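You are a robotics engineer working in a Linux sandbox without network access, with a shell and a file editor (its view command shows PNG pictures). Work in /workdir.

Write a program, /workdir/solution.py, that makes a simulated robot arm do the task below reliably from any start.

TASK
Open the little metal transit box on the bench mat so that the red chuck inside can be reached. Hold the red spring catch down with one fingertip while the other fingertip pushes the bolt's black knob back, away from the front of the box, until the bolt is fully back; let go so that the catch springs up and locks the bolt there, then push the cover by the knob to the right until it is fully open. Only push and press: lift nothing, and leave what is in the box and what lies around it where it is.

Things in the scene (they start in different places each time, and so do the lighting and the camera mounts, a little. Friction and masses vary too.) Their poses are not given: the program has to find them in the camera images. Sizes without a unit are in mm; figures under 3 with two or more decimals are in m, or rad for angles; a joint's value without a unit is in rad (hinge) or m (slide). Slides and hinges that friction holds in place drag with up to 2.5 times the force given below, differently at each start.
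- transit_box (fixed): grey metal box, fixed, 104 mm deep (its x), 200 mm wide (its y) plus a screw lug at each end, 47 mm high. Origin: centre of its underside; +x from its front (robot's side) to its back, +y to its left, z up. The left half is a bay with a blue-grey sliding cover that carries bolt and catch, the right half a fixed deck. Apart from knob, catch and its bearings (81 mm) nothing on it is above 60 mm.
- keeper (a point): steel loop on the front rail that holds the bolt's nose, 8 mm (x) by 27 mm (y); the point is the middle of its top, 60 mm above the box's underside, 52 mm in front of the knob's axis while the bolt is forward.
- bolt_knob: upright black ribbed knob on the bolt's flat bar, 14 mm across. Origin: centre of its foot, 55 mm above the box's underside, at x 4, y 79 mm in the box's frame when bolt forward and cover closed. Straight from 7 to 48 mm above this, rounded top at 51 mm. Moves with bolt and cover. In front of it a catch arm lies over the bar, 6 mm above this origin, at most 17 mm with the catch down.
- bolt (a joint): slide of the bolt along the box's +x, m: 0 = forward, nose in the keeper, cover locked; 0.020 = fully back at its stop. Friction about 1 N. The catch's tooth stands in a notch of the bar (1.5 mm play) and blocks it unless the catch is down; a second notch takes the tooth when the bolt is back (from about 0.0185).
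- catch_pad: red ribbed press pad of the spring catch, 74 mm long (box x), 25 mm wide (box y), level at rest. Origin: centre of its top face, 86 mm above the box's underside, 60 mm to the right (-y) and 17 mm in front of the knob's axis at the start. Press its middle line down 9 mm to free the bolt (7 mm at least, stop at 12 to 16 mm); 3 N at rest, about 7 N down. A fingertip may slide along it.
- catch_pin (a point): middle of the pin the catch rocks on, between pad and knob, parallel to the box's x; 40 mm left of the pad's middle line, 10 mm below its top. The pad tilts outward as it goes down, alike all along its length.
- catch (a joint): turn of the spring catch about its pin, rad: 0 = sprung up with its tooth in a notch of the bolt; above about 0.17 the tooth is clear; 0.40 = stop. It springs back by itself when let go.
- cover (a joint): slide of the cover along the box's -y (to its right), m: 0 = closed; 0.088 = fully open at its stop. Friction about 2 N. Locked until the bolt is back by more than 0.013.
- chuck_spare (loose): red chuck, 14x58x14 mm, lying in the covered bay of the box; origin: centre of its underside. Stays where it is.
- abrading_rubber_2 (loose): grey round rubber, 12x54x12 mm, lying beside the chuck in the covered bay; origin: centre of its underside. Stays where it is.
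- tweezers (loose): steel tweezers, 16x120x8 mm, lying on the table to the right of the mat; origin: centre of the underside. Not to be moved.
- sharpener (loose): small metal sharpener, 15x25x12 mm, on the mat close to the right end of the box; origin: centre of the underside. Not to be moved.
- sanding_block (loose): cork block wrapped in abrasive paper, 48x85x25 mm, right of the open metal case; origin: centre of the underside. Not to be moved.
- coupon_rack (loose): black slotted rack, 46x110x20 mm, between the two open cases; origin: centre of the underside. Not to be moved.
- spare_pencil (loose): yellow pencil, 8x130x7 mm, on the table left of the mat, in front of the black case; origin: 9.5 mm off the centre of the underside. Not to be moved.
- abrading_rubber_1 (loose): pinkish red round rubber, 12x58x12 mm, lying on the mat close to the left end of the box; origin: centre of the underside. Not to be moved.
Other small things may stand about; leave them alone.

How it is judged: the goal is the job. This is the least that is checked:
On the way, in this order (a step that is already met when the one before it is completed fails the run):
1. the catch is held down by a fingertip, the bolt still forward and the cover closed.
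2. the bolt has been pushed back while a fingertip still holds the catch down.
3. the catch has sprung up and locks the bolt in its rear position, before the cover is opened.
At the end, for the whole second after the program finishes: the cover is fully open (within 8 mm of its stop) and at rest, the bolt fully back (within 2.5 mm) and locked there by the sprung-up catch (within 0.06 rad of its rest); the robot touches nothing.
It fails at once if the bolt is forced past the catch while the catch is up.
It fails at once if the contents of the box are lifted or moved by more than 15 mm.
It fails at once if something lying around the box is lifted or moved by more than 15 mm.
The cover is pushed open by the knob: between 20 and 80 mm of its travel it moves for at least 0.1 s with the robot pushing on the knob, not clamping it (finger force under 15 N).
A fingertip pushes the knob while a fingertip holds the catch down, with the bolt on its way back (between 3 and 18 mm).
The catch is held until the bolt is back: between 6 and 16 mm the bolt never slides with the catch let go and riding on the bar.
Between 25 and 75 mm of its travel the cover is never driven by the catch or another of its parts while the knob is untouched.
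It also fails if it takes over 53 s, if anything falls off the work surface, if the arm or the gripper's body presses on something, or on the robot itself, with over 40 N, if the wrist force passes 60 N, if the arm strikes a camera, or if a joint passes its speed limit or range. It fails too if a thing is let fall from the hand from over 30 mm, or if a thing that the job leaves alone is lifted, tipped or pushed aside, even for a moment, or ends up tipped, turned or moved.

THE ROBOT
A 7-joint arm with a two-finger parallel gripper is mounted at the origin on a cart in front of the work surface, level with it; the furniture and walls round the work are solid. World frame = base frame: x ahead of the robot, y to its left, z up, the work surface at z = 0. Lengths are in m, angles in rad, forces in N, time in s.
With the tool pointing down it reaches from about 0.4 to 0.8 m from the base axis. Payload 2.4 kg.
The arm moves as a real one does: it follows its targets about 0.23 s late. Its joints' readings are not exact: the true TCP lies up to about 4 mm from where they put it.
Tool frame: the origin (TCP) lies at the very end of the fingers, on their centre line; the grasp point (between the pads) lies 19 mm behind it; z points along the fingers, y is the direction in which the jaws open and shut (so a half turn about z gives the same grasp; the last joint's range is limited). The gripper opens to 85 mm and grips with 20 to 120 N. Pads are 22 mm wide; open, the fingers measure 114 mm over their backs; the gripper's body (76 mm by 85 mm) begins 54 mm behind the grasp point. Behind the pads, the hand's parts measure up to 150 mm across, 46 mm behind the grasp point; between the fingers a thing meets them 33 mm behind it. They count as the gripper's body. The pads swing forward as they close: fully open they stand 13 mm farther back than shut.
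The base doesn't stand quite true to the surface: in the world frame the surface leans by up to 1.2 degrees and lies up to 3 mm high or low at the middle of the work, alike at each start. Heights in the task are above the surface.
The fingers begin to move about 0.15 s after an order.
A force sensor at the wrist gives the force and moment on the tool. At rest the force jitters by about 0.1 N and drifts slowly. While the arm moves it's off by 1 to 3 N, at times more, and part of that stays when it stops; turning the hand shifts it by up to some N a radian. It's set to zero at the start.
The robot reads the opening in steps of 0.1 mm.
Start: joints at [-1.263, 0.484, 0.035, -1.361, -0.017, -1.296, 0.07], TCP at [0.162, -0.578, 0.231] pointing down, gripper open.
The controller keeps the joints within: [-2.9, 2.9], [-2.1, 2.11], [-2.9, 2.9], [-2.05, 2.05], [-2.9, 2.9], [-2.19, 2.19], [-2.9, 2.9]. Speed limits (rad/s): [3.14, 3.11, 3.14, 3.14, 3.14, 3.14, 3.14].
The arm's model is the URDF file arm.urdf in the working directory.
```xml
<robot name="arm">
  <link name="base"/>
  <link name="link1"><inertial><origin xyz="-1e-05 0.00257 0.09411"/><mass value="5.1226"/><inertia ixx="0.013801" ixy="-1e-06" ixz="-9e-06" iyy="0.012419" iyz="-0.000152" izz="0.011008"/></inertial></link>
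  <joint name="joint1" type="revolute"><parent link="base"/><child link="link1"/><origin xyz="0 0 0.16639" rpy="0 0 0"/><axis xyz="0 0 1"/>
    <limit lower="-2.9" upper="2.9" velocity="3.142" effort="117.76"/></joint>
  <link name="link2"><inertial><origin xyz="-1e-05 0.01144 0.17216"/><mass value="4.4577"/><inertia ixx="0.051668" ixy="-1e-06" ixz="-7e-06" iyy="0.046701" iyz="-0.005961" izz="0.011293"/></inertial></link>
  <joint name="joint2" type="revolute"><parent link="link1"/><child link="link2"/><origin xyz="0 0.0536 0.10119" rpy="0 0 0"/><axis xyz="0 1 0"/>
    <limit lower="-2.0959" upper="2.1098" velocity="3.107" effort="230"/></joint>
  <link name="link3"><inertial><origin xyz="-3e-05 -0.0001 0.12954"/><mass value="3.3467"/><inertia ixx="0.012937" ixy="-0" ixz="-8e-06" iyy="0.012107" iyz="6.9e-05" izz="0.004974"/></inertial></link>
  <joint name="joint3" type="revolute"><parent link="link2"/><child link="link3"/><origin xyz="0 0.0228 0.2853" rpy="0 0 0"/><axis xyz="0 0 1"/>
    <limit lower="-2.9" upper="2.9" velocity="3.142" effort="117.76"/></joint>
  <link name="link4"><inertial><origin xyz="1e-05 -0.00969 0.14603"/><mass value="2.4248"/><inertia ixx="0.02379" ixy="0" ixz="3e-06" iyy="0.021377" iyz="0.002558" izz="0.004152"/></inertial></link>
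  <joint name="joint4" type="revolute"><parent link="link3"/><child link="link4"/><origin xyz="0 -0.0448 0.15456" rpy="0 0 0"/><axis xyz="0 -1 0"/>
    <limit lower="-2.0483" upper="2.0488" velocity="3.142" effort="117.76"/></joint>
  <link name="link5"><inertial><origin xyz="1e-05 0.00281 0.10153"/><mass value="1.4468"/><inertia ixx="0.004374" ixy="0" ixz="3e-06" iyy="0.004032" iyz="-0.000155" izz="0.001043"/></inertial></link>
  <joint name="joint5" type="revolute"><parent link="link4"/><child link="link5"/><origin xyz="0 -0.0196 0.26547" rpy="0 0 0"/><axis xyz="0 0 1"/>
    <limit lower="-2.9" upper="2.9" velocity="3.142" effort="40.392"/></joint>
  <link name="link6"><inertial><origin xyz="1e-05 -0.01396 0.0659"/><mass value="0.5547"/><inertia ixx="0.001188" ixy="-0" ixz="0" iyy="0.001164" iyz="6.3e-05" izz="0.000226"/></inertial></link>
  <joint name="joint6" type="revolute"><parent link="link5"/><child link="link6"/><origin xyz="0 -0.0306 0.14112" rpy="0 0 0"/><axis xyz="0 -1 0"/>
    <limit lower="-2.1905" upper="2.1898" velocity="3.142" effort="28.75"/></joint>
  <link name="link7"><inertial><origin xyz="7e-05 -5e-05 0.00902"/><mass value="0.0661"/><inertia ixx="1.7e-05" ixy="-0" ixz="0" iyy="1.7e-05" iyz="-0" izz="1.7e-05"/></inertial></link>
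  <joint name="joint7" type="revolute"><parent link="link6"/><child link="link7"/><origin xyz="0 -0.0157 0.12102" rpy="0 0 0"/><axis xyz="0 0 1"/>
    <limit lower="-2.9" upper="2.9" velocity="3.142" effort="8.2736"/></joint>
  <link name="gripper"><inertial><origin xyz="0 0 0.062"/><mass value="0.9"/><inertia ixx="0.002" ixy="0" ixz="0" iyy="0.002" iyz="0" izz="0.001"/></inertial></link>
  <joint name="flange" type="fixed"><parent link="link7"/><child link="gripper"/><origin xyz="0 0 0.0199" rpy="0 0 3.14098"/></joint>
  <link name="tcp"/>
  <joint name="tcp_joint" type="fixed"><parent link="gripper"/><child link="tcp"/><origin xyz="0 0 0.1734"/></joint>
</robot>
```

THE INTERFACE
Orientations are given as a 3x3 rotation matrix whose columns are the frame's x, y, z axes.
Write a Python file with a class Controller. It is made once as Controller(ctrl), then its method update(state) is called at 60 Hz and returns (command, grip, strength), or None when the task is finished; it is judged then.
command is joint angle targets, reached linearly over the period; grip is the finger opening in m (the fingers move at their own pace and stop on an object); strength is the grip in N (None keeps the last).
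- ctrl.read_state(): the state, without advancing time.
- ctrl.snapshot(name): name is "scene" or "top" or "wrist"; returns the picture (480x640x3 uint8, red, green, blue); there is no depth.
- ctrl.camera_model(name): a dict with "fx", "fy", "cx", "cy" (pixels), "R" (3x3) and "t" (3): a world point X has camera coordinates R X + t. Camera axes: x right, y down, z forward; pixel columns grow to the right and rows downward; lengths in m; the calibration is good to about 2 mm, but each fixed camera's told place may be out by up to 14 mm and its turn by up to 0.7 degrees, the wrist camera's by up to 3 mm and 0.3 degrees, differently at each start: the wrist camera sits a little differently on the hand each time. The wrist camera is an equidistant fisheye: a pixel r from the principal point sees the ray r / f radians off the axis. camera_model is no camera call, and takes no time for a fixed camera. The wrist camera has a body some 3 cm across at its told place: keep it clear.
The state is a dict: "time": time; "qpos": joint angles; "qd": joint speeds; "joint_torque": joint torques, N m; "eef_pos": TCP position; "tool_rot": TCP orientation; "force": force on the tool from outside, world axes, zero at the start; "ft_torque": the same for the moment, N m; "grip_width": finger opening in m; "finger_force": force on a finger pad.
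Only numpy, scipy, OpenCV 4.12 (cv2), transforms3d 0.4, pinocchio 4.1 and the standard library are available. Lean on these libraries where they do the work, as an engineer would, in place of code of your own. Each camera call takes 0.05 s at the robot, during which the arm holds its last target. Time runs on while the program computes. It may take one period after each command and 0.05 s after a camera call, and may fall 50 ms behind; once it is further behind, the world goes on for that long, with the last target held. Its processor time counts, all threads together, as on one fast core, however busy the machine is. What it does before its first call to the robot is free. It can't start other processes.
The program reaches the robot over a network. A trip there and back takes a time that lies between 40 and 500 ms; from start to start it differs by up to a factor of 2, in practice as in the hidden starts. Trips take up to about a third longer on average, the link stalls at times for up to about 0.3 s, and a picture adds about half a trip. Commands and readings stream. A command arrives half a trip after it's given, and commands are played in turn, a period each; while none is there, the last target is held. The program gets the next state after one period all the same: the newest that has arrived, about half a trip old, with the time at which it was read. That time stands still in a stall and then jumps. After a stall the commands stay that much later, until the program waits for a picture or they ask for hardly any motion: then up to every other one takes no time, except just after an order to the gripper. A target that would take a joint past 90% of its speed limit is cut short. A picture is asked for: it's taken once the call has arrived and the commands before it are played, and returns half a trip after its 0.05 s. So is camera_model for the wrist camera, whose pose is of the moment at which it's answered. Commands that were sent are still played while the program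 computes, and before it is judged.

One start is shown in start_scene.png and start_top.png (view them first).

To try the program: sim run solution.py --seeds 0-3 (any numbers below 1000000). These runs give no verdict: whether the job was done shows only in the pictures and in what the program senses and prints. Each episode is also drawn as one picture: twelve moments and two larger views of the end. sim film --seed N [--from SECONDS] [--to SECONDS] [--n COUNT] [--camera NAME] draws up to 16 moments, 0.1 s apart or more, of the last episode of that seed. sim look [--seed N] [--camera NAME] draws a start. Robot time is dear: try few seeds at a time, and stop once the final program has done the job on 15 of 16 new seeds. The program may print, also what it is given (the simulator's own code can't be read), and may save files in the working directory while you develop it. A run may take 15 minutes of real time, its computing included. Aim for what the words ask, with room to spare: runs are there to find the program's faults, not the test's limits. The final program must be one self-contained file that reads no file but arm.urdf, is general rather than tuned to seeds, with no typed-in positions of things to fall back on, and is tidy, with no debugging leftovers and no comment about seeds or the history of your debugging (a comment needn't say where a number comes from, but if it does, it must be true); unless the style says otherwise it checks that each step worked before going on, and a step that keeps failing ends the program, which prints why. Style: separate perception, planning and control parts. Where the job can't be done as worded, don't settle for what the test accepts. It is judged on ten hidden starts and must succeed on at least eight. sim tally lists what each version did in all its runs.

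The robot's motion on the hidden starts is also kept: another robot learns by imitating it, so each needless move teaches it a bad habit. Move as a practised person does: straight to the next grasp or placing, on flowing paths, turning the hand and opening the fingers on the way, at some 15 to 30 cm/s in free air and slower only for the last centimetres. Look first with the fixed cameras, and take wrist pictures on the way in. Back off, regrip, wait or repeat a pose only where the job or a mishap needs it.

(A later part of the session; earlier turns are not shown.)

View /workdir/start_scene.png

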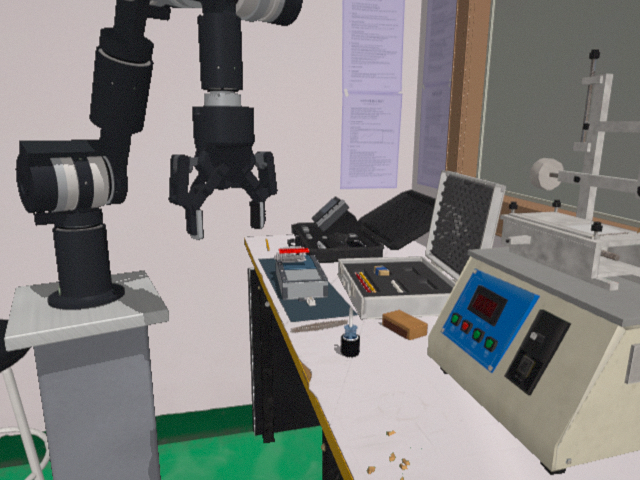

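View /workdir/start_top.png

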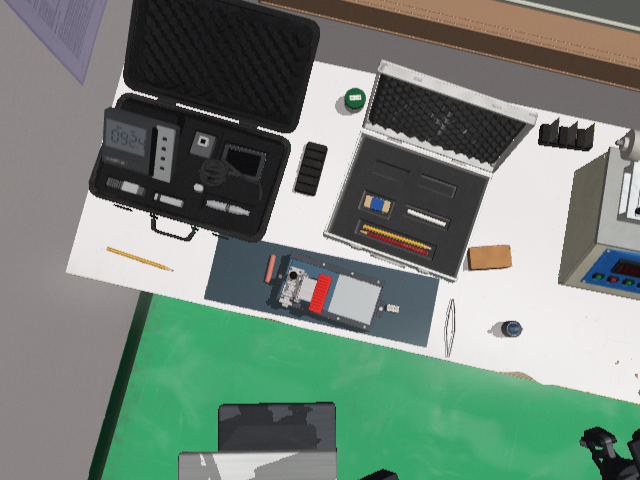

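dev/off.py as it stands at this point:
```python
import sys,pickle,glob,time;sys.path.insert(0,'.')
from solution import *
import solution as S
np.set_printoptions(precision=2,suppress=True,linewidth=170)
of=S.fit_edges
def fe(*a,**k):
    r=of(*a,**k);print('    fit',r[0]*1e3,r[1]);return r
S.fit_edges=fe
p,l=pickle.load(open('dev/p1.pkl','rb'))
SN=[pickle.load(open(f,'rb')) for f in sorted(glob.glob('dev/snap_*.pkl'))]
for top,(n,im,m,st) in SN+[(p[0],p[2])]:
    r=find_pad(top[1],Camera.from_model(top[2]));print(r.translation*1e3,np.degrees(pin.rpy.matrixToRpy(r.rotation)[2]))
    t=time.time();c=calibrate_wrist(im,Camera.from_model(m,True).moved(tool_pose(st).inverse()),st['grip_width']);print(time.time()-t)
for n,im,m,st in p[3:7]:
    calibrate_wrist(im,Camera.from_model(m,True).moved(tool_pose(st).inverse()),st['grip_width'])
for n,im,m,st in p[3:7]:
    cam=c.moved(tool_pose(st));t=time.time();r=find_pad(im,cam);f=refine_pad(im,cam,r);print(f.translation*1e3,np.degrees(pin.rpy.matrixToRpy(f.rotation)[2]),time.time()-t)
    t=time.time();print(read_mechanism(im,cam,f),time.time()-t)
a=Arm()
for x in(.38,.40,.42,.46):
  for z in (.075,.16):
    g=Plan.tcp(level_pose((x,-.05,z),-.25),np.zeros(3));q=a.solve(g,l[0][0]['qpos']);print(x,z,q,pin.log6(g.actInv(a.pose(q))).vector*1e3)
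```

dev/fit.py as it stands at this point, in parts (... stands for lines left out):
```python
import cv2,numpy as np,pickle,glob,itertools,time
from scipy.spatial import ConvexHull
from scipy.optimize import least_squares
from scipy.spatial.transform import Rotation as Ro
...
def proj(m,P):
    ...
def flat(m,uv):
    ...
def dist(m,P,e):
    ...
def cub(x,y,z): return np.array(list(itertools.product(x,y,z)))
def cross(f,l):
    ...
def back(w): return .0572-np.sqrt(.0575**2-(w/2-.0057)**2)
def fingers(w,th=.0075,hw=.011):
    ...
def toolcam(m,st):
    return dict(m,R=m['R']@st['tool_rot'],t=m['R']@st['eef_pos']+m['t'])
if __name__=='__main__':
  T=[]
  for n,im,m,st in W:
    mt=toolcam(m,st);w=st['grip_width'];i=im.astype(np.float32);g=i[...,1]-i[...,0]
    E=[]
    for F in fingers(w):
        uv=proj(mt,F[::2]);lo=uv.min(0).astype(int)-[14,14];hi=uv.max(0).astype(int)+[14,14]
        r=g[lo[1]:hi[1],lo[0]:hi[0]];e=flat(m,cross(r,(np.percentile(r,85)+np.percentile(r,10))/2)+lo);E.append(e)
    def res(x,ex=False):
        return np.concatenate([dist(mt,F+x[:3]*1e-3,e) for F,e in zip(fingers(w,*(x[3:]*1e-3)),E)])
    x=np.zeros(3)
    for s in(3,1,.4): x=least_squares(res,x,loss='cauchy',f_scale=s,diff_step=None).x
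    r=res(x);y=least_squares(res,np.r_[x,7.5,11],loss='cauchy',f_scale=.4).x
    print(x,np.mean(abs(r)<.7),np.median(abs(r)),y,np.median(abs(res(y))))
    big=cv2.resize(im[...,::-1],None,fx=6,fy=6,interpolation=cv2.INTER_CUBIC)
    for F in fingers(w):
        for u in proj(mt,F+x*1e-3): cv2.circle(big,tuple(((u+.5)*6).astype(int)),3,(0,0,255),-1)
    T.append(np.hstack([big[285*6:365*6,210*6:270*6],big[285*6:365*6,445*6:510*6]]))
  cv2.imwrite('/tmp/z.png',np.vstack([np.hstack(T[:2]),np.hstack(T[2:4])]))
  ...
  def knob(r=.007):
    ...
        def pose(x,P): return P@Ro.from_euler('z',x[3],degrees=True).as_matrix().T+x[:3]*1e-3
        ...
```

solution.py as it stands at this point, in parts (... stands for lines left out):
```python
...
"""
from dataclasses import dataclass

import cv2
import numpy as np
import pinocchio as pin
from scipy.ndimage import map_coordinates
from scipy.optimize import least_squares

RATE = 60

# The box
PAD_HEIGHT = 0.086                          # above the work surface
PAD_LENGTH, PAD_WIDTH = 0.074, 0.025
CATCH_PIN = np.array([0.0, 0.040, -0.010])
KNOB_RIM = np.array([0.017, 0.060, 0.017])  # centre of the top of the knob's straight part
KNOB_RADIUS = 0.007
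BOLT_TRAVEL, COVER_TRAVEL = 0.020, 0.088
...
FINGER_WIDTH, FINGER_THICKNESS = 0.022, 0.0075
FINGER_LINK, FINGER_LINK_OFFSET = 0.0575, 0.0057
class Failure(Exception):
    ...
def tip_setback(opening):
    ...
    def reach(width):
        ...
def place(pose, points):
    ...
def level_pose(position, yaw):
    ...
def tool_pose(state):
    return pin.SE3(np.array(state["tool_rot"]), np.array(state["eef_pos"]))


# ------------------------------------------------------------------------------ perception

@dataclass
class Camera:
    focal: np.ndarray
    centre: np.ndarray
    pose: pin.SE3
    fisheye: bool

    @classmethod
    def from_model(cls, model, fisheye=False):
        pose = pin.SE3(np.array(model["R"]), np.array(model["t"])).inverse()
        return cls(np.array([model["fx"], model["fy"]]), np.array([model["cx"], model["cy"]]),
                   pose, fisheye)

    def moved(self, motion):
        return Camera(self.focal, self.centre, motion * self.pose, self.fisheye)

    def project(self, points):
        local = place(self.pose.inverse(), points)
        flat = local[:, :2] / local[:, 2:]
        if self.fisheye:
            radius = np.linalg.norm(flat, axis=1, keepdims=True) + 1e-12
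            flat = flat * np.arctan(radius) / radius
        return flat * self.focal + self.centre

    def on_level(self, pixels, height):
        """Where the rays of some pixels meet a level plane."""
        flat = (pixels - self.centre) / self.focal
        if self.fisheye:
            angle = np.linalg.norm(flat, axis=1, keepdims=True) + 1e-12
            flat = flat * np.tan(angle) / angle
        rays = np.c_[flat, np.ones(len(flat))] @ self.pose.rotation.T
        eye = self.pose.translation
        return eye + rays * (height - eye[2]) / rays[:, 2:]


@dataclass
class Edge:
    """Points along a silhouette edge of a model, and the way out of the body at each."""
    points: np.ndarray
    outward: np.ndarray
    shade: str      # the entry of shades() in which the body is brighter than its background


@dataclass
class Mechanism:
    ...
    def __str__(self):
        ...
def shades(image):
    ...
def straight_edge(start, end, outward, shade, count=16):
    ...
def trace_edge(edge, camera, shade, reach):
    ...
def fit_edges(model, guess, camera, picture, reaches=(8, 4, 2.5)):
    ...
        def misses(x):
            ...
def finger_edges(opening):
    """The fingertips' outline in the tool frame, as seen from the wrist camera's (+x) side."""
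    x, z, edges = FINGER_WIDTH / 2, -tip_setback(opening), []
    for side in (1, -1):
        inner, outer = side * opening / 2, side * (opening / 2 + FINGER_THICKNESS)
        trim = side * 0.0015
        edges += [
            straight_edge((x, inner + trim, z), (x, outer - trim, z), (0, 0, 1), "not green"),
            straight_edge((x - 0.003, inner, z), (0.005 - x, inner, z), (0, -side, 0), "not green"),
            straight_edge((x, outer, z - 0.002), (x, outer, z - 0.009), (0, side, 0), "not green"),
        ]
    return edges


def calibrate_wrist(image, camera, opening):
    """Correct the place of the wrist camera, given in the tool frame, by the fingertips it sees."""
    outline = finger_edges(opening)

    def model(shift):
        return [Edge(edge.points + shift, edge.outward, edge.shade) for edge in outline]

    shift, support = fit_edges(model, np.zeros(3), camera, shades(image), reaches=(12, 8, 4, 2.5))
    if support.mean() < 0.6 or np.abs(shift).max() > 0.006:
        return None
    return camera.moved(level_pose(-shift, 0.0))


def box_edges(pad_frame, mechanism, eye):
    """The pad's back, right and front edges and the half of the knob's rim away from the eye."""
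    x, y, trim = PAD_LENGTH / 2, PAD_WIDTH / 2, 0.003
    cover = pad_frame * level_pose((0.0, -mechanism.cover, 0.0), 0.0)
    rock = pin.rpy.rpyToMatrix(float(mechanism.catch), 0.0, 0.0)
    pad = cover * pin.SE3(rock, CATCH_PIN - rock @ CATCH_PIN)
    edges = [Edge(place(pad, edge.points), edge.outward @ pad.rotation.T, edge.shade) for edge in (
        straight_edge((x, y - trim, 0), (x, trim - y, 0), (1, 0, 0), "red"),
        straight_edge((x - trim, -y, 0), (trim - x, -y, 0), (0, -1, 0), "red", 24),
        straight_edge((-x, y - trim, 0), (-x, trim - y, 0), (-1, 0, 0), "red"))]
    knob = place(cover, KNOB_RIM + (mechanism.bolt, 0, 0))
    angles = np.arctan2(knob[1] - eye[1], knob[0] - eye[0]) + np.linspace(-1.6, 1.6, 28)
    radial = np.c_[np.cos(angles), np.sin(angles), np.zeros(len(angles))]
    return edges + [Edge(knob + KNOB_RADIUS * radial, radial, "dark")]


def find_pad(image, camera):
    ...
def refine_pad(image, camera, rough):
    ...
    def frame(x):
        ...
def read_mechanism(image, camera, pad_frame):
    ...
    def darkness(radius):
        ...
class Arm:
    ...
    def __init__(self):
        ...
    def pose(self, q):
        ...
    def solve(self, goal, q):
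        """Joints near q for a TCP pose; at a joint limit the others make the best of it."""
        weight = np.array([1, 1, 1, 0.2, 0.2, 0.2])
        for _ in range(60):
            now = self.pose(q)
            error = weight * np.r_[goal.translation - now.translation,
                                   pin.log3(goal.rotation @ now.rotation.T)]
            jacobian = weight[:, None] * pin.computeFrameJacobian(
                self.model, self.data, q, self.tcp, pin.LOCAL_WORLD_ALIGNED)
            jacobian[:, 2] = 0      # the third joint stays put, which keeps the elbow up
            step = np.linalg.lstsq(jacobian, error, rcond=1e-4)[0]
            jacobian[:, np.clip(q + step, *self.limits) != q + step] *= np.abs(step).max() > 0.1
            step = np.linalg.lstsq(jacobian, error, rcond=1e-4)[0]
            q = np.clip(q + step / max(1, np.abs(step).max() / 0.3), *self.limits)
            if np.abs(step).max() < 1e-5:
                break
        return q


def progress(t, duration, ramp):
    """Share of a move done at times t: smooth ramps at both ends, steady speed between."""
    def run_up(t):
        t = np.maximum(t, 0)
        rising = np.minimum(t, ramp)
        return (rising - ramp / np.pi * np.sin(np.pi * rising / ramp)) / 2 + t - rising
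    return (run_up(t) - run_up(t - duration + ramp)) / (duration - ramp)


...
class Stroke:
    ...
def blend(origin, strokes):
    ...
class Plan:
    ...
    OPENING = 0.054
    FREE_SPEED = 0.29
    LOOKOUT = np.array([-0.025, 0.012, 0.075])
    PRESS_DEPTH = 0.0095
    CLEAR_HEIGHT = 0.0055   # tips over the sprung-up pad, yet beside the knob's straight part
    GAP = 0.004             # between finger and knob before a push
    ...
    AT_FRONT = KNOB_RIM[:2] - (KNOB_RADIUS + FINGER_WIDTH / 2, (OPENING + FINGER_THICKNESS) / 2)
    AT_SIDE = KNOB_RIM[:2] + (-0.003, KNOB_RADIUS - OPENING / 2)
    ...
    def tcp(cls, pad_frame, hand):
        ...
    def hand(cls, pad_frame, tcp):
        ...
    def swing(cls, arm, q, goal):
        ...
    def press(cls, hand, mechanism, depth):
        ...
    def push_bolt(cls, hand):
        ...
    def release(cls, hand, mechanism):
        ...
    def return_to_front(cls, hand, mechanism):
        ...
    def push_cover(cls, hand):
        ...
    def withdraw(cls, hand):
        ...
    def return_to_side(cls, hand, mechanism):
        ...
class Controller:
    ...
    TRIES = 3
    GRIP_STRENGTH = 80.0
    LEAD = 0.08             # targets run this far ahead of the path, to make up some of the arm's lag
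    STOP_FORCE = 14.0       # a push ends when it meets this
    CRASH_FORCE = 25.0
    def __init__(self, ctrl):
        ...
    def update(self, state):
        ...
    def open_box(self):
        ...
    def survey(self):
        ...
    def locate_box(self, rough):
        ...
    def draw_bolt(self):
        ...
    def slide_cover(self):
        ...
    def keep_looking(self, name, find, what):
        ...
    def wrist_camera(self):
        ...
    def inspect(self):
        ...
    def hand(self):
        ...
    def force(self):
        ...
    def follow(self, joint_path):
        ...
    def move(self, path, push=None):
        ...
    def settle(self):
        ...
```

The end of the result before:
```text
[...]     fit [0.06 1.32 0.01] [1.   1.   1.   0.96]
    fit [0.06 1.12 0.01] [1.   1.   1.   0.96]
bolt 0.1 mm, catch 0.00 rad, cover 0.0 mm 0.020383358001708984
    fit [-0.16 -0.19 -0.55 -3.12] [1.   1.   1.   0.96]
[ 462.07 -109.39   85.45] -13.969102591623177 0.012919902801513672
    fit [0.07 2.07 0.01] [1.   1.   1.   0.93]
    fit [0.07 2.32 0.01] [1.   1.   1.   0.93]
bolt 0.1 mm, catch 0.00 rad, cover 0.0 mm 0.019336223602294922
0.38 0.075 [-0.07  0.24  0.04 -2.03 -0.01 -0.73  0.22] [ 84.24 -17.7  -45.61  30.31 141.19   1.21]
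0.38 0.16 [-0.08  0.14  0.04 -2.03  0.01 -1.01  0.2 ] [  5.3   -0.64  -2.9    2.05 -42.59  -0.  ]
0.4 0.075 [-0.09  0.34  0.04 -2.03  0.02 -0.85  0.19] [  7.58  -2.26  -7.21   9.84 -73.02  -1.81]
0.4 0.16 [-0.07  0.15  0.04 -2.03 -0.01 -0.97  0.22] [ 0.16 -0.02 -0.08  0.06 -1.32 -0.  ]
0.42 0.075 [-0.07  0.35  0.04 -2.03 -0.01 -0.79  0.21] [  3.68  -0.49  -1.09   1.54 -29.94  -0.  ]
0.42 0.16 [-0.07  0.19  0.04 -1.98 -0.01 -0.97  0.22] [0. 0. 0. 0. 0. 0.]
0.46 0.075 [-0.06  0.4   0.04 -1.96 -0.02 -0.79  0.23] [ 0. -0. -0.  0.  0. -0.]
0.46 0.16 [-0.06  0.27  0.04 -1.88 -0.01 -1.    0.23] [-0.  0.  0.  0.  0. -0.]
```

```bash
cd /workdir; python - <<'E'
s=open('solution.py').read()
a=s.index('        """Joints near q for a TCP');b=s.index('def progress')
s=s[:a]+'''        """Joints near q for a TCP pose. At a joint's limit the hand tilts so as to keep its place."""
        weight = np.array([1, 1, 1, 0.02, 0.02, 0.02])
        free = np.arange(7) != 2    # the third joint stays put, which keeps the elbow up
        lower, upper = self.limits
        for _ in range(40):
            now = self.pose(q)
            error = np.r_[goal.translation - now.translation, pin.log3(goal.rotation @ now.rotation.T)]
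            jacobian = pin.computeFrameJacobian(self.model, self.data, q, self.tcp, pin.LOCAL_WORLD_ALIGNED)
            bounds = np.maximum(lower - q, -0.3)[free], np.minimum(upper - q, 0.3)[free]
            step = lsq_linear(weight[:, None] * jacobian[:, free], weight * error, bounds, method="bvls").x
            q = q + np.insert(step, 2, 0.0)
            if np.abs(step).max() < 1e-4:
                break
        return q


'''+s[b:]
s=s.replace("import least_squares","import least_squares, lsq_linear")
open('solution.py','w').write(s)
E
OMP_NUM_THREADS=1 python dev/off.py | tail -8
cat > dev/off2.py <<'E'
import sys,pickle,glob,time;sys.path.insert(0,'.')
from solution import *
np.set_printoptions(precision=2,suppress=True,linewidth=170)
p,l=pickle.load(open('dev/p1.pkl','rb'))
SN=[pickle.load(open(f,'rb'))[1] for f in sorted(glob.glob('dev/snap_*.pkl'))]+[p[2],p[6],p[5]]
for n,im,m,st in SN:
    cam=Camera.from_model(m,True).moved(tool_pose(st).inverse());ol=finger_edges(st['grip_width']);sh=shades(im)
    def model(x):
        T=level_pose(x[:3],x[3]);return [Edge(place(T,e.points),e.outward,e.shade) for e in ol]
    x,s=fit_edges(model,np.zeros(4),cam,sh,(12,8,4,2.5));o=[]
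    for e in model(x):
        px,nn,se=trace_edge(e,cam,sh[e.shade],3);o.append(np.median(((px-cam.project(e.points))*nn).sum(1)))
    print(x*1e3,s,np.array(o))
E
python dev/off2.py
```

```text
0.38 0.075 [-0.1   0.36  0.04 -2.03  0.03 -0.92  0.16] [   0.22   -0.03   -0.08    7.81 -168.92   -0.  ]
0.38 0.16 [-0.09  0.15  0.04 -2.03  0.01 -1.03  0.19] [  0.08  -0.01  -0.04   2.96 -63.97   0.  ]
0.4 0.075 [-0.09  0.35  0.04 -2.03  0.02 -0.86  0.18] [   0.13   -0.02   -0.04    4.94 -104.72   -0.  ]
0.4 0.16 [-0.07  0.15  0.04 -2.03 -0.01 -0.97  0.22] [ 0.   -0.   -0.    0.09 -1.94  0.  ]
0.42 0.075 [-0.08  0.35  0.04 -2.03 -0.   -0.8   0.21] [  0.05  -0.01  -0.02   2.11 -42.25  -0.  ]
0.42 0.16 [-0.07  0.19  0.04 -1.98 -0.01 -0.97  0.22] [-0.  0.  0. -0.  0.  0.]
0.46 0.075 [-0.06  0.4   0.04 -1.96 -0.02 -0.79  0.23] [ 0.  0. -0. -0.  0.  0.]
0.46 0.16 [-0.06  0.27  0.04 -1.88 -0.01 -1.    0.23] [-0. -0. -0.  0.  0. -0.]
[-0.71 -0.97 -1.19 -2.75] [1. 1. 0. 1. 1. 1.] [-0.19  0.32  1.22  0.04 -0.21 -0.07]
[-3.12 -0.62  0.02 -2.42] [1. 1. 1. 1. 1. 1.] [-0.25  0.54  0.76  0.02 -0.02 -0.04]
[-0.29 -1.02  2.32 -7.25] [1.   1.   0.56 1.   1.   1.  ] [-0.23  0.45  0.98  0.04 -0.01 -0.04]
[ 1.12 -0.33  1.23  2.78] [1. 1. 0. 1. 1. 1.] [-0.18  0.31  1.47  0.02 -0.   -0.03]
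[-1.15 -0.18 -2.1  -2.25] [1. 1. 0. 1. 1. 1.] [-0.11  0.21  1.85  0.03 -0.02  0.  ]
[-0.95 -1.9  -1.09 -7.23] [1.   1.   0.44 1.   1.   1.  ] [-0.22  0.44  1.14  0.    0.1   0.06]
[-2.06 -3.12 -0.66 -7.08] [1. 1. 1. 1. 1. 1.] [-0.26  0.56  0.79  0.02  0.09  0.03]
[-2.12 -3.12 -0.55 -5.41] [1. 1. 0. 1. 1. 1.] [-0.21  0.4   1.28 -0.26  0.07  0.03]
[-0.17 -4.4  -4.71 -9.17] [1.   1.   1.   0.   0.   0.56] [-0.   -0.    0.03  0.72 -0.52 -1.65]
```

```bash
cd /workdir; python - <<'E'
s=open('solution.py').read()
s=s.replace("(x, outer, z - 0.002), (x, outer, z - 0.009)","(x, outer, z - 0.001), (x, outer, z - 0.005)")
a=s.index('    def model(shift):');b=s.index('def box_edges')
s=s[:a]+'''    def model(x):
        return [edge.moved(level_pose(x[:3], x[3])) for edge in outline]

    x, support = fit_edges(model, np.zeros(4), camera, shades(image), reaches=(12, 8, 4, 2.5))
    if support.mean() < 0.6 or np.abs(x[:3]).max() > 0.006:
        return None
    return camera.moved(level_pose(x[:3], x[3]).inverse())


'''+s[b:]
s=s.replace('''than its background
''','''than its background

    def moved(self, motion):
        return Edge(place(motion, self.points), self.outward @ motion.rotation.T, self.shade)
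''')
s=s.replace("[Edge(place(pad, edge.points), edge.outward @ pad.rotation.T, edge.shade) for edge in (","[edge.moved(pad) for edge in (")
open('solution.py','w').write(s)
E
cat > dev/mk.py <<'E'
import sys
s=open('solution.py').read()
s+='''

import pickle, time
_C=Controller
_fit=fit_edges
def fit_edges(*a,**k):
    r=_fit(*a,**k);print('    fit',(r[0]*1e3).round(2),r[1].round(2));return r
class _Ctrl:
    def __init__(s,c): s.c=c;s.pics=[]
    def read_state(s): return s.c.read_state()
    def camera_model(s,n): return s.c.camera_model(n)
    def snapshot(s,n):
        im=s.c.snapshot(n);s.pics.append((n,im,s.c.read_state()));return im
class Controller(_C):
    def __init__(s,c):
        super().__init__(_Ctrl(c));s.log=[]
    def update(s,st):
        r=super().update(st);s.log.append((st,s.q))
        if r is None:
            print('pad',s.pad_frame and s.pad_frame.translation.round(4))
            pickle.dump((s.ctrl.pics,s.log,s.pad_frame and s.pad_frame.homogeneous,s.wrist and s.wrist.pose.homogeneous),open(f'dev/run_{time.time_ns()}.pkl','wb'))
        return r
'''+(open(sys.argv[1]).read() if len(sys.argv)>1 else '')
open('dev/w.py','w').write(s)
E
cat > dev/plot.py <<'E'
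import sys,pickle,glob;sys.path.insert(0,'.')
from solution import *
np.set_printoptions(precision=1,suppress=True,linewidth=170)
k=int(sys.argv[1]);pics,log,pf,wr=pickle.load(open(sorted(glob.glob('dev/run_*.pkl'))[k],'rb'));pf=pin.SE3(pf);a=Arm()
t=np.array([s['time'] for s,q in log]);H=np.array([Plan.hand(pf,tool_pose(s)) for s,q in log])*1e3;C=np.array([Plan.hand(pf,a.pose(q)) for s,q in log])*1e3
i0=np.argmax(t>=pics[2][2]['time']);F=np.array([s['force'] for s,q in log]);F=(F-F[i0])@pf.rotation
if len(sys.argv)>2:
  for i in range(i0-20,len(t),int(sys.argv[2])): print(f'{t[i]:.2f}',C[i],H[i],F[i],round(log[i][0]['finger_force'],1),round(log[i][0]['grip_width']*1e3,1))
W=[cv2.resize(p[1][100:420,180:520,::-1],None,fx=1.7,fy=1.7,interpolation=cv2.INTER_CUBIC) for p in pics[2:5]]
cv2.imwrite('/tmp/z.png',np.hstack(W))
E
python dev/mk.py; sim run dev/w.py --seeds 1; python dev/plot.py -1 5
```

```text
seed 1: ran (13.88 s, 0.06 s of it while the program computed)
  peaks (forces smoothed over 0.04 s; joint_speed as a share of its limit): {'wrist_N': 16.5, 'joint_speed': 0.17}
  printed:
        fit [-2.06 -3.12 -0.66 -6.94] [1. 1. 1. 1. 1. 1.]
        fit [-0.   -0.09 -0.41 -2.03] [1.   1.   1.   0.93]
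        fit [18.98 12.22 -0.43] [0.69 0.17 0.   1.  ]
        fit [18.98 49.97 -0.43] [0.38 0.17 0.   1.  ]
    After the bolt push: bolt 19.0 mm, catch 0.01 rad, cover -0.4 mm
        fit [19.   57.61 87.84] [1.   0.33 1.   1.  ]
        fit [19.   57.56 87.83] [1.   0.33 1.   1.  ]
    After the cover push: bolt 19.0 mm, catch 0.06 rad, cover 87.8 mm
    pad [ 0.4619 -0.1096  0.0856]
seed 1 drawn, picture: /workdir/pics/film_8_1.png
1 run
3.03 [-42.4  23.8  75.4] [-41.2  21.4  76. ] [0.2 0.2 0.1] 0.0 53.9
3.12 [-42.4  23.8  75.4] [-41.7  22.4  75.7] [-0.  -0.1  0.3] 0.0 53.9
3.20 [-42.4  23.8  75.4] [-41.9  22.8  75.5] [ 0.2  0.2 -0.2] 0.0 53.9
3.28 [-42.4  23.8  75.4] [-42.1  23.   75.4] [ 0.1  0.2 -0. ] 0.0 53.9
3.49 [-42.4  23.8  75.4] [-42.3  23.4  75.4] [0. 0. 0.] 0.0 53.9
3.58 [-40.3  24.1  75. ] [-42.4  23.5  75.4] [-0.1  0.  -0.3] 0.0 53.9
3.66 [-33.3  25.1  71.3] [-42.4  23.6  75.4] [-0.   0.  -0.2] 0.0 53.9
3.75 [-22.6  26.7  61.8] [-41.5  23.9  75. ] [-0.   0.3  0.1] 0.0 53.9
3.83 [-12.3  28.2  47.3] [-36.2  24.9  72.9] [-0.5 -0.2  0.2] 0.0 53.9
3.92 [-6.4 29.  31. ] [-25.4  26.8  65.1] [-1.7  0.2 -0.7] 0.0 53.9
3.99 [-5.  29.2 17. ] [-16.9  28.   54. ] [-1.2 -0.   0.2] 0.0 53.9
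4.08 [-5.  29.2  7.4] [-10.3  29.   39. ] [-0.   0.6 -0.2] 0.0 53.9
4.16 [-5.  29.2  2.3] [-6.3 29.5 25.2] [0.9 0.3 0.4] 0.0 53.9
4.25 [-5.  29.2 -0.5] [-5.2 29.6 13.3] [ 0.4 -0.9 -0.9] 0.0 53.9
4.33 [-5.  29.2 -3. ] [-5.3 29.5  6.5] [-0.3 -0.4  0.3] 0.0 53.9
4.41 [-5.  29.2 -5.6] [-4.9 29.4  2.8] [-0.4  0.1  0.7] 0.0 53.9
4.50 [-5.  29.2 -8. ] [-4.7 29.2 -0.3] [-1.1 -1.9  4.2] 1.9 53.9
4.58 [-5.  29.2 -9.3] [-4.7 28.9 -2.8] [-0.7 -4.5  5. ] 2.5 53.9
4.67 [-5.  29.2 -9.5] [-4.7 28.7 -5.7] [-0.5 -6.9  4.5] 3.0 54.1
4.74 [-5.  29.2 -9.5] [-4.7 28.6 -7.3] [-0.3 -6.3  4.7] 3.0 54.1
4.82 [-5.  29.2 -9.5] [-4.7 28.5 -8.1] [-0.8 -5.8  4.6] 3.0 54.1
4.91 [-5.  29.2 -9.5] [-4.7 28.5 -8.5] [-0.9 -6.2  4.8] 3.0 54.1
4.99 [-5.  29.2 -9.5] [-4.7 28.5 -8.6] [-1.  -6.4  4.9] 3.0 54.1
5.08 [-5.  29.2 -9.5] [-4.7 28.5 -8.7] [-1.  -6.2  4.8] 3.0 54.1
5.17 [-5.  29.2 -9.5] [-4.7 28.5 -8.7] [-1.  -6.3  4.8] 3.1 54.1
5.25 [-4.7 29.2 -9.5] [-4.7 28.5 -8.7] [-1.  -6.3  4.8] 3.1 54.1
5.33 [-3.  29.2 -9.5] [-4.6 28.5 -8.7] [-1.  -6.4  5. ] 3.1 54.1
5.41 [-0.  29.2 -9.5] [-4.7 28.5 -8.9] [-0.4 -6.4  4.8] 3.1 54.1
5.49 [ 3.3 29.2 -9.5] [-4.5 28.6 -9.4] [-3.1 -6.7  4.8] 3.2 54.1
5.58 [ 6.7 29.2 -9.5] [ -3.6  28.7 -10. ] [-5.5 -2.8  4.9] 2.8 53.9
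5.67 [10.  29.2 -9.5] [ -1.2  29.  -10.1] [-7.5 -3.5  6. ] 3.6 53.9
5.73 [13.3 29.2 -9.5] [  1.2  29.1 -10.2] [-7.7 -2.7  5.9] 3.6 53.9
5.83 [16.1 29.2 -9.5] [  4.8  29.3 -10.2] [-7.5 -3.2  5.7] 3.5 53.9
5.91 [17.6 29.2 -9.5] [  8.1  29.3 -10.2] [-7.9 -2.6  5.5] 3.5 53.9
5.99 [18.4 29.2 -9.5] [ 11.   29.4 -10.2] [-7.9 -3.7  6. ] 3.5 53.9
6.08 [19.2 29.2 -9.5] [ 13.1  29.4 -10.3] [-6.7 -3.2  6.7] 3.5 53.9
6.16 [20.  29.2 -9.5] [ 14.4  29.4 -10.3] [-6.9 -2.7  5.9] 3.5 53.9
6.24 [20.7 29.2 -9.5] [ 15.3  29.5 -10.2] [-7.4 -2.7  6.2] 3.5 53.9
6.33 [21.4 29.2 -9.5] [ 16.2  29.5 -10.2] [-7.6 -2.8  5.6] 3.5 53.9
6.42 [21.9 29.2 -9.5] [ 16.8  29.5 -10.3] [-8.9 -2.6  6.9] 4.3 53.9
6.49 [22.  29.2 -9.5] [ 16.9  29.5 -10.3] [-10.6  -2.2   8.5] 4.9 53.9
6.58 [22.  29.2 -9.5] [ 16.9  29.5 -10.3] [-12.2  -2.1  10. ] 5.6 53.9
6.66 [22.  29.2 -9.5] [ 16.9  29.5 -10.3] [-12.5  -2.1  10.3] 5.8 53.9
6.74 [22.  29.2 -9.5] [ 16.9  29.5 -10.3] [-12.6  -2.2  10.5] 6.0 53.9
6.83 [22.  29.2 -9.5] [ 16.9  29.5 -10.3] [-12.7  -2.1  10.5] 6.1 53.9
6.92 [22.  29.2 -9.5] [ 16.9  29.5 -10.3] [-12.8  -2.1  10.4] 6.1 53.9
6.99 [22.  29.2 -9.5] [ 16.9  29.5 -10.3] [-12.8  -2.1  10.4] 6.1 53.9
7.08 [22.  29.2 -9.3] [ 16.9  29.5 -10.3] [-12.7  -2.1  10.6] 6.1 53.9
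7.17 [21.5 29.2 -7.8] [ 16.9  29.5 -10.3] [-12.7  -2.2  10.4] 6.1 53.9
7.25 [20.6 29.2 -4.2] [ 16.9  29.5 -10.3] [-11.9  -2.2   9.9] 5.8 53.9
7.32 [19.4 29.2  0.2] [ 16.8  29.4 -10.1] [-9.4 -2.9  4.8] 5.0 53.9
7.41 [18.5 29.2  3.8] [16.7 29.4 -8.1] [-5.7 -2.2  1.7] 3.6 53.9
7.50 [18.  29.7  5.3] [16.8 29.4 -3.9] [-4.   0.8  2.5] 2.2 53.9
7.57 [18.  32.1  5.5] [16.9 29.6 -0.6] [-4.1  1.1 -0.4] 2.5 53.9
7.66 [18.  36.6  5.5] [17.  29.6  2.5] [-3.7 -1.1 -3. ] 1.7 53.9
7.75 [18.1 41.1  5.5] [16.9 30.8  3.8] [-3.9 -4.4 -1.2] 1.9 53.9
7.83 [19.4 43.6  5.5] [17.  34.   4.4] [-4.6 -2.1  0.1] 1.4 53.9
7.91 [22.9 44.   5.5] [18.1 37.9  5.1] [-0.4 -0.1  0.6] 0.0 53.9
7.99 [27.6 44.   5.5] [20.6 41.5  6.4] [-0.5  0.3  1.1] 0.0 53.9
8.08 [31.7 44.   5.5] [23.5 43.2  6.8] [-0.7  0.2  0.5] 0.0 53.9
8.17 [33.7 44.   5.5] [27.1 43.8  6.5] [ 0.2 -0.1  0. ] 0.0 53.9
8.24 [34.  44.   5.5] [30.3 44.4  6. ] [-0.4  0.4 -0.4] 0.0 53.9
8.32 [34.  44.   5.5] [32.5 44.8  5.6] [-0.3  0.1  0. ] 0.0 53.9
8.42 [34.  44.   5.5] [33.3 44.7  5.4] [-0.  -0.1  0.3] 0.0 53.9
8.49 [34.  44.   5.5] [33.5 44.5  5.4] [-0.   0.1 -0.1] 0.0 53.9
8.70 [34.  43.8  5.5] [33.9 44.1  5.6] [-0.3 -0.1  0. ] 0.0 53.9
8.79 [34.  42.4  5.5] [33.9 44.   5.6] [-0.2  0.1  0. ] 0.0 53.9
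8.88 [34.  39.1  5.5] [34.  43.7  5.6] [-0.3 -0.1  0.2] 0.0 53.9
8.94 [34.  33.7  5.5] [34.1 42.9  5.6] [-0.6  0.1 -0.2] 0.0 53.9
9.03 [34.  26.7  5.5] [34.3 40.5  5.5] [-0.4  1.8  0.5] 1.5 53.9
9.12 [34.  19.2  5.5] [34.5 36.9  5.4] [-2.9  5.4  3.4] 2.4 53.9
9.21 [34.  11.7  5.5] [34.5 31.   5.3] [-1.2  5.   4.4] 2.4 53.9
9.28 [34.   4.2  5.5] [34.5 24.7  5.3] [-0.2  5.2  2.3] 2.4 53.9
9.37 [34.  -3.3  5.5] [34.6 17.4  5.3] [-0.   4.1  1.9] 2.4 53.9
9.46 [ 34.  -10.8   5.5] [34.6  9.   5.3] [ 0.4  5.4 -0.3] 2.4 53.9
9.54 [ 34.  -18.3   5.5] [34.6  1.4  5.2] [ 1.5  5.3 -0.8] 2.4 53.9
9.62 [ 34.  -25.8   5.5] [34.4 -6.3  5.2] [ 1.5  4.2 -1. ] 2.4 53.9
9.71 [ 34.  -33.    5.5] [ 34.4 -13.8   5.2] [ 1.8  5.2 -1.8] 2.4 53.9
9.79 [ 34.  -39.2   5.5] [ 34.2 -21.3   5.1] [ 1.7  3.9 -2.5] 2.4 53.9
9.88 [ 34.  -43.4   5.5] [ 34.  -28.6   5.1] [ 2.   4.4 -4.4] 2.3 53.9
9.95 [ 34.  -45.7   5.5] [ 33.7 -34.4   5.1] [ 1.6  4.3 -5.2] 2.3 53.9
10.03 [ 34.  -46.8   5.5] [ 33.5 -39.6   5.2] [ 2.   4.1 -4.6] 2.2 53.9
10.12 [ 34.  -47.6   5.5] [ 33.4 -43.2   5.4] [ 1.4  4.  -4. ] 2.2 53.9
10.21 [ 34.  -48.3   5.5] [ 33.5 -45.3   5.4] [ 1.1  4.2 -3.9] 2.1 53.9
10.29 [ 34.  -49.1   5.5] [ 33.5 -46.4   5.4] [ 1.1  4.1 -4.1] 2.1 53.9
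10.38 [ 34.  -49.9   5.5] [ 33.6 -47.4   5.4] [ 0.4  4.3 -4.1] 2.1 53.9
10.45 [ 34.  -50.6   5.5] [ 33.6 -48.1   5.4] [-0.1  6.7 -3.3] 3.4 53.9
10.53 [ 34.  -50.9   5.5] [ 33.6 -48.4   5.4] [-0.2 11.1 -3.2] 5.5 53.9
10.62 [ 34.  -51.    5.5] [ 33.7 -48.4   5.4] [-0.2 12.8 -3. ] 6.3 54.1
10.71 [ 34.  -51.    5.5] [ 33.7 -48.5   5.4] [-0.4 13.7 -2.7] 6.7 54.1
10.78 [ 34.  -51.    5.5] [ 33.7 -48.5   5.4] [-0.4 13.9 -2.8] 6.8 54.1
10.88 [ 34.  -51.    5.5] [ 33.7 -48.5   5.4] [-0.4 14.  -2.8] 6.9 54.1
10.96 [ 34.  -51.    5.5] [ 33.7 -48.5   5.4] [-0.3 14.2 -2.7] 6.9 54.1
11.03 [ 34.  -51.    5.5] [ 33.7 -48.5   5.4] [-0.4 14.1 -2.7] 6.9 54.1
11.12 [ 34.  -51.    5.5] [ 33.7 -48.5   5.4] [-0.3 14.1 -2.7] 6.9 54.1
11.21 [ 34.  -50.7   5.5] [ 33.7 -48.5   5.4] [-0.4 14.  -2.6] 6.9 54.1
11.28 [ 34.  -49.    5.5] [ 33.7 -48.5   5.4] [-0.3 14.  -2.7] 6.9 54.1
11.37 [ 34.  -46.6   6.9] [ 33.7 -48.5   5.4] [-0.3 14.  -2.7] 6.9 54.1
11.46 [ 34.  -45.2  13.3] [ 33.6 -48.2   5.4] [-0.2  8.1 -4.5] 4.0 54.1
11.54 [ 34. -45.  25.] [ 33.3 -47.9   6. ] [ 0.4  2.3 -2.9] 1.3 53.9
11.62 [ 34.  -45.   38.6] [ 32.7 -47.8  10. ] [-1.   0.5 -2.1] 0.5 53.9
11.71 [ 34.  -45.   49.4] [ 33.1 -47.8  20.9] [ 0.1 -1.2 -0.8] 0.0 53.9
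11.79 [ 34.  -45.   54.7] [ 34.2 -47.8  33.7] [0.6 0.8 0.3] 0.0 53.9
11.88 [ 34.  -45.   55.5] [ 34.9 -47.5  44.9] [-0.9 -0.1  1.6] 0.0 53.9
11.96 [ 34.  -45.   55.5] [ 35.1 -47.   51.6] [ 0.7 -0.2  1.1] 0.0 53.9
12.03 [ 34.  -45.   55.5] [ 34.6 -46.6  53.8] [ 0.5 -0.1  0.4] 0.0 53.9
12.12 [ 34.  -45.   55.5] [ 33.9 -46.2  54.3] [ 0.3 -0.  -0.2] 0.0 53.9
12.20 [ 34.  -45.   55.5] [ 33.6 -46.   54.5] [ 0.   0.1 -0.1] 0.0 53.9
12.28 [ 34.  -45.   55.5] [ 33.6 -45.8  54.7] [ 0.   0.  -0.1] 0.0 53.9
12.37 [ 34.  -45.   55.5] [ 33.7 -45.7  55. ] [-0.  -0.2 -0. ] 0.0 53.9
```

View /tmp/z.png

```bash
cd /workdir; sim film --seed 1 --from 4.2 --to 8.7 --n 12 --camera wrist
```

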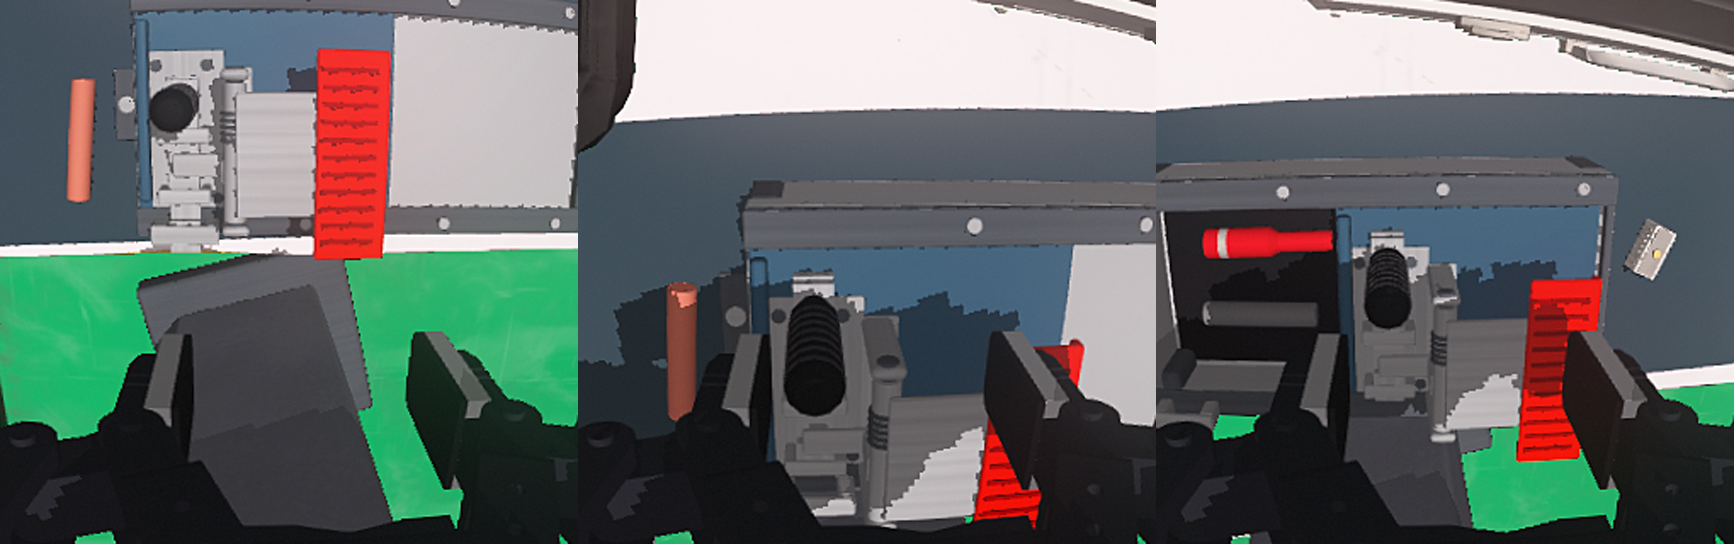

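```text
picture: /workdir/pics/part_0_1.png
```

View /workdir/pics/part_0_1.png

```bash
cd /workdir; cat > dev/off3.py <<'E'
import sys,pickle,glob;sys.path.insert(0,'.')
from solution import *
np.set_printoptions(precision=2,suppress=True,linewidth=170)
pics,log,pf,wr=pickle.load(open(sorted(glob.glob('dev/run_*.pkl'))[int(sys.argv[1])],'rb'));pf=pin.SE3(pf)
W=Camera(np.array([371.6483]*2),np.array([319.4572,241.7371]),pin.SE3(wr),True);T=[]
for (n,im,st),g in zip(pics[2:],[(0,0),(.02,0),(.02,.088)]):
    cam=W.moved(tool_pose(st));md=lambda x:box_edges(pf*level_pose(x[:3],0),Mechanism(x[3],0,g[1]),cam.pose.translation)
    x,s=fit_edges(md,[0,0,0,g[0]],cam,shades(im),(5,2.5));print(x*1e3,s)
    big=cv2.resize(im[...,::-1],None,fx=4,fy=4,interpolation=cv2.INTER_CUBIC)
    for e in md([0,0,0,g[0]]):
        for u in cam.project(e.points): cv2.circle(big,tuple(((u+.5)*4).astype(int)),1,(0,255,255),-1)
    T.append(big[220*4:400*4,270*4:490*4])
cv2.imwrite('/tmp/z.png',np.hstack(T[1:]))
for s,q in log:
    if 5.45<s['time']<5.75 or 4.35<s['time']<4.55: print(round(s['time'],2),Plan.hand(pf,tool_pose(s))*1e3,round(s['finger_force'],2),np.degrees(pin.log3(pf.rotation.T@s['tool_rot']@np.diag([1,-1,-1.]))))
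E
python dev/off3.py -1
```

View /tmp/z.png

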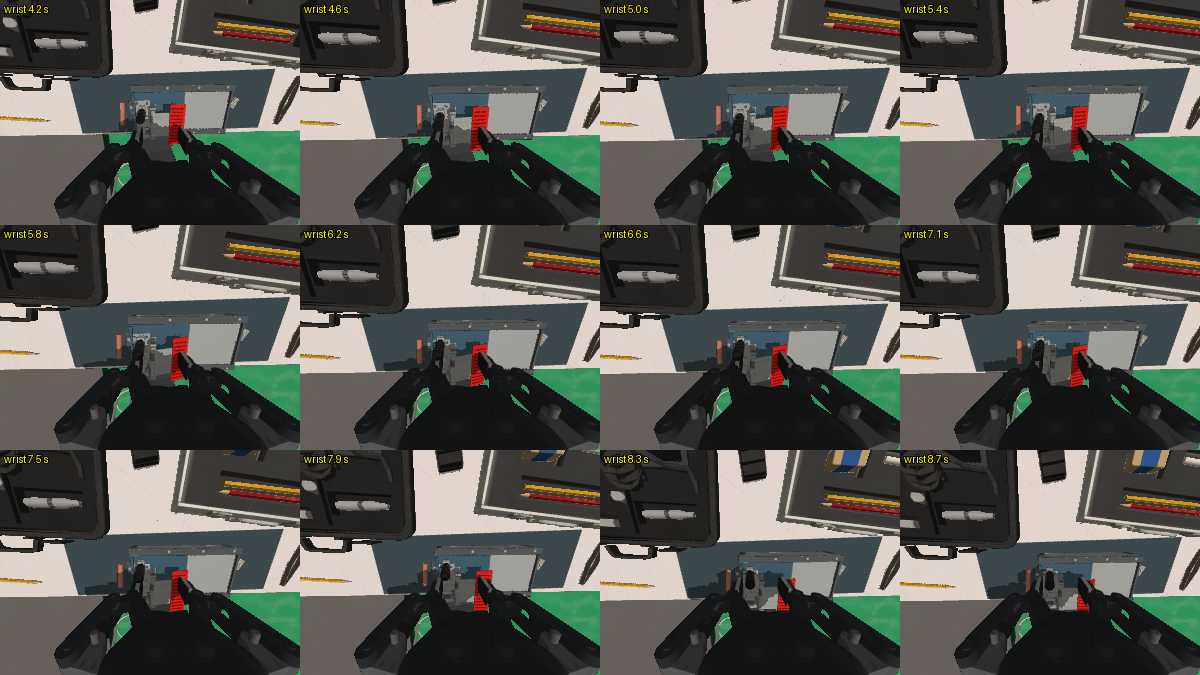

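```text
[-0.04  0.    0.01  0.12] [1.   1.   1.   0.93]
[ 0.15  0.45 -0.29 18.65] [0.69 0.17 0.   1.  ]
[ 0.84  0.22 -0.9  17.75] [1.   0.33 1.   1.  ]
4.36 [-5.2  29.44  5.07] 0.0 [ 0.04  0.05 -0.05]
4.37 [-5.17 29.44  4.65] 0.0 [ 0.04  0.04 -0.05]
4.4 [-5.   29.43  3.18] 0.0 [ 0.04  0.01 -0.04]
4.41 [-4.95 29.44  2.85] 0.0 [ 0.04  0.   -0.04]
4.42 [-4.86 29.44  2.21] 0.0 [ 0.04 -0.02 -0.04]
4.45 [-4.73 29.44  1.3 ] 0.69 [ 0.04 -0.04 -0.03]
4.47 [-4.68 29.37  0.77] 1.73 [ 0.03 -0.05 -0.03]
4.47 [-4.69 29.3   0.5 ] 1.75 [ 0.02 -0.05 -0.03]
4.5 [-4.68 29.18 -0.3 ] 1.95 [-0.   -0.05 -0.01]
4.52 [-4.67 29.09 -0.82] 2.06 [-0.02 -0.05 -0.  ]
4.53 [-4.66 29.02 -1.36] 2.17 [-0.03 -0.05  0.  ]
4.54 [-4.66 28.99 -1.64] 2.24 [-0.03 -0.05  0.01]
5.47 [-4.62 28.55 -9.27] 3.14 [-0.08 -0.    0.03]
5.47 [-4.55 28.56 -9.32] 3.16 [-0.08  0.    0.03]
5.49 [-4.49 28.56 -9.43] 3.18 [-0.09  0.03  0.03]
5.52 [-4.44 28.57 -9.59] 3.2 [-0.1   0.1   0.02]
5.53 [-4.38 28.57 -9.7 ] 3.21 [-0.11  0.16  0.02]
5.55 [-4.26 28.58 -9.8 ] 3.06 [-0.11  0.21  0.02]
5.57 [-4.02 28.63 -9.9 ] 2.88 [-0.11  0.25  0.01]
5.58 [-3.64 28.72 -9.97] 2.79 [-0.11  0.27  0.01]
5.6 [ -3.14  28.81 -10.02] 2.72 [-0.11  0.27  0.02]
5.61 [ -2.86  28.85 -10.04] 2.71 [-0.11  0.27  0.03]
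5.62 [ -2.36  28.93 -10.08] 3.5 [-0.11  0.29  0.05]
5.65 [ -1.69  28.99 -10.12] 3.55 [-0.12  0.32  0.06]
5.67 [ -1.21  29.02 -10.15] 3.57 [-0.12  0.34  0.06]
5.68 [ -0.65  29.06 -10.16] 3.56 [-0.12  0.35  0.06]
5.7 [ -0.05  29.09 -10.18] 3.55 [-0.12  0.36  0.06]
5.71 [  0.27  29.1  -10.18] 3.55 [-0.12  0.36  0.06]
5.72 [  0.59  29.12 -10.18] 3.55 [-0.12  0.36  0.06]
5.73 [  1.22  29.15 -10.19] 3.55 [-0.11  0.35  0.06]
```

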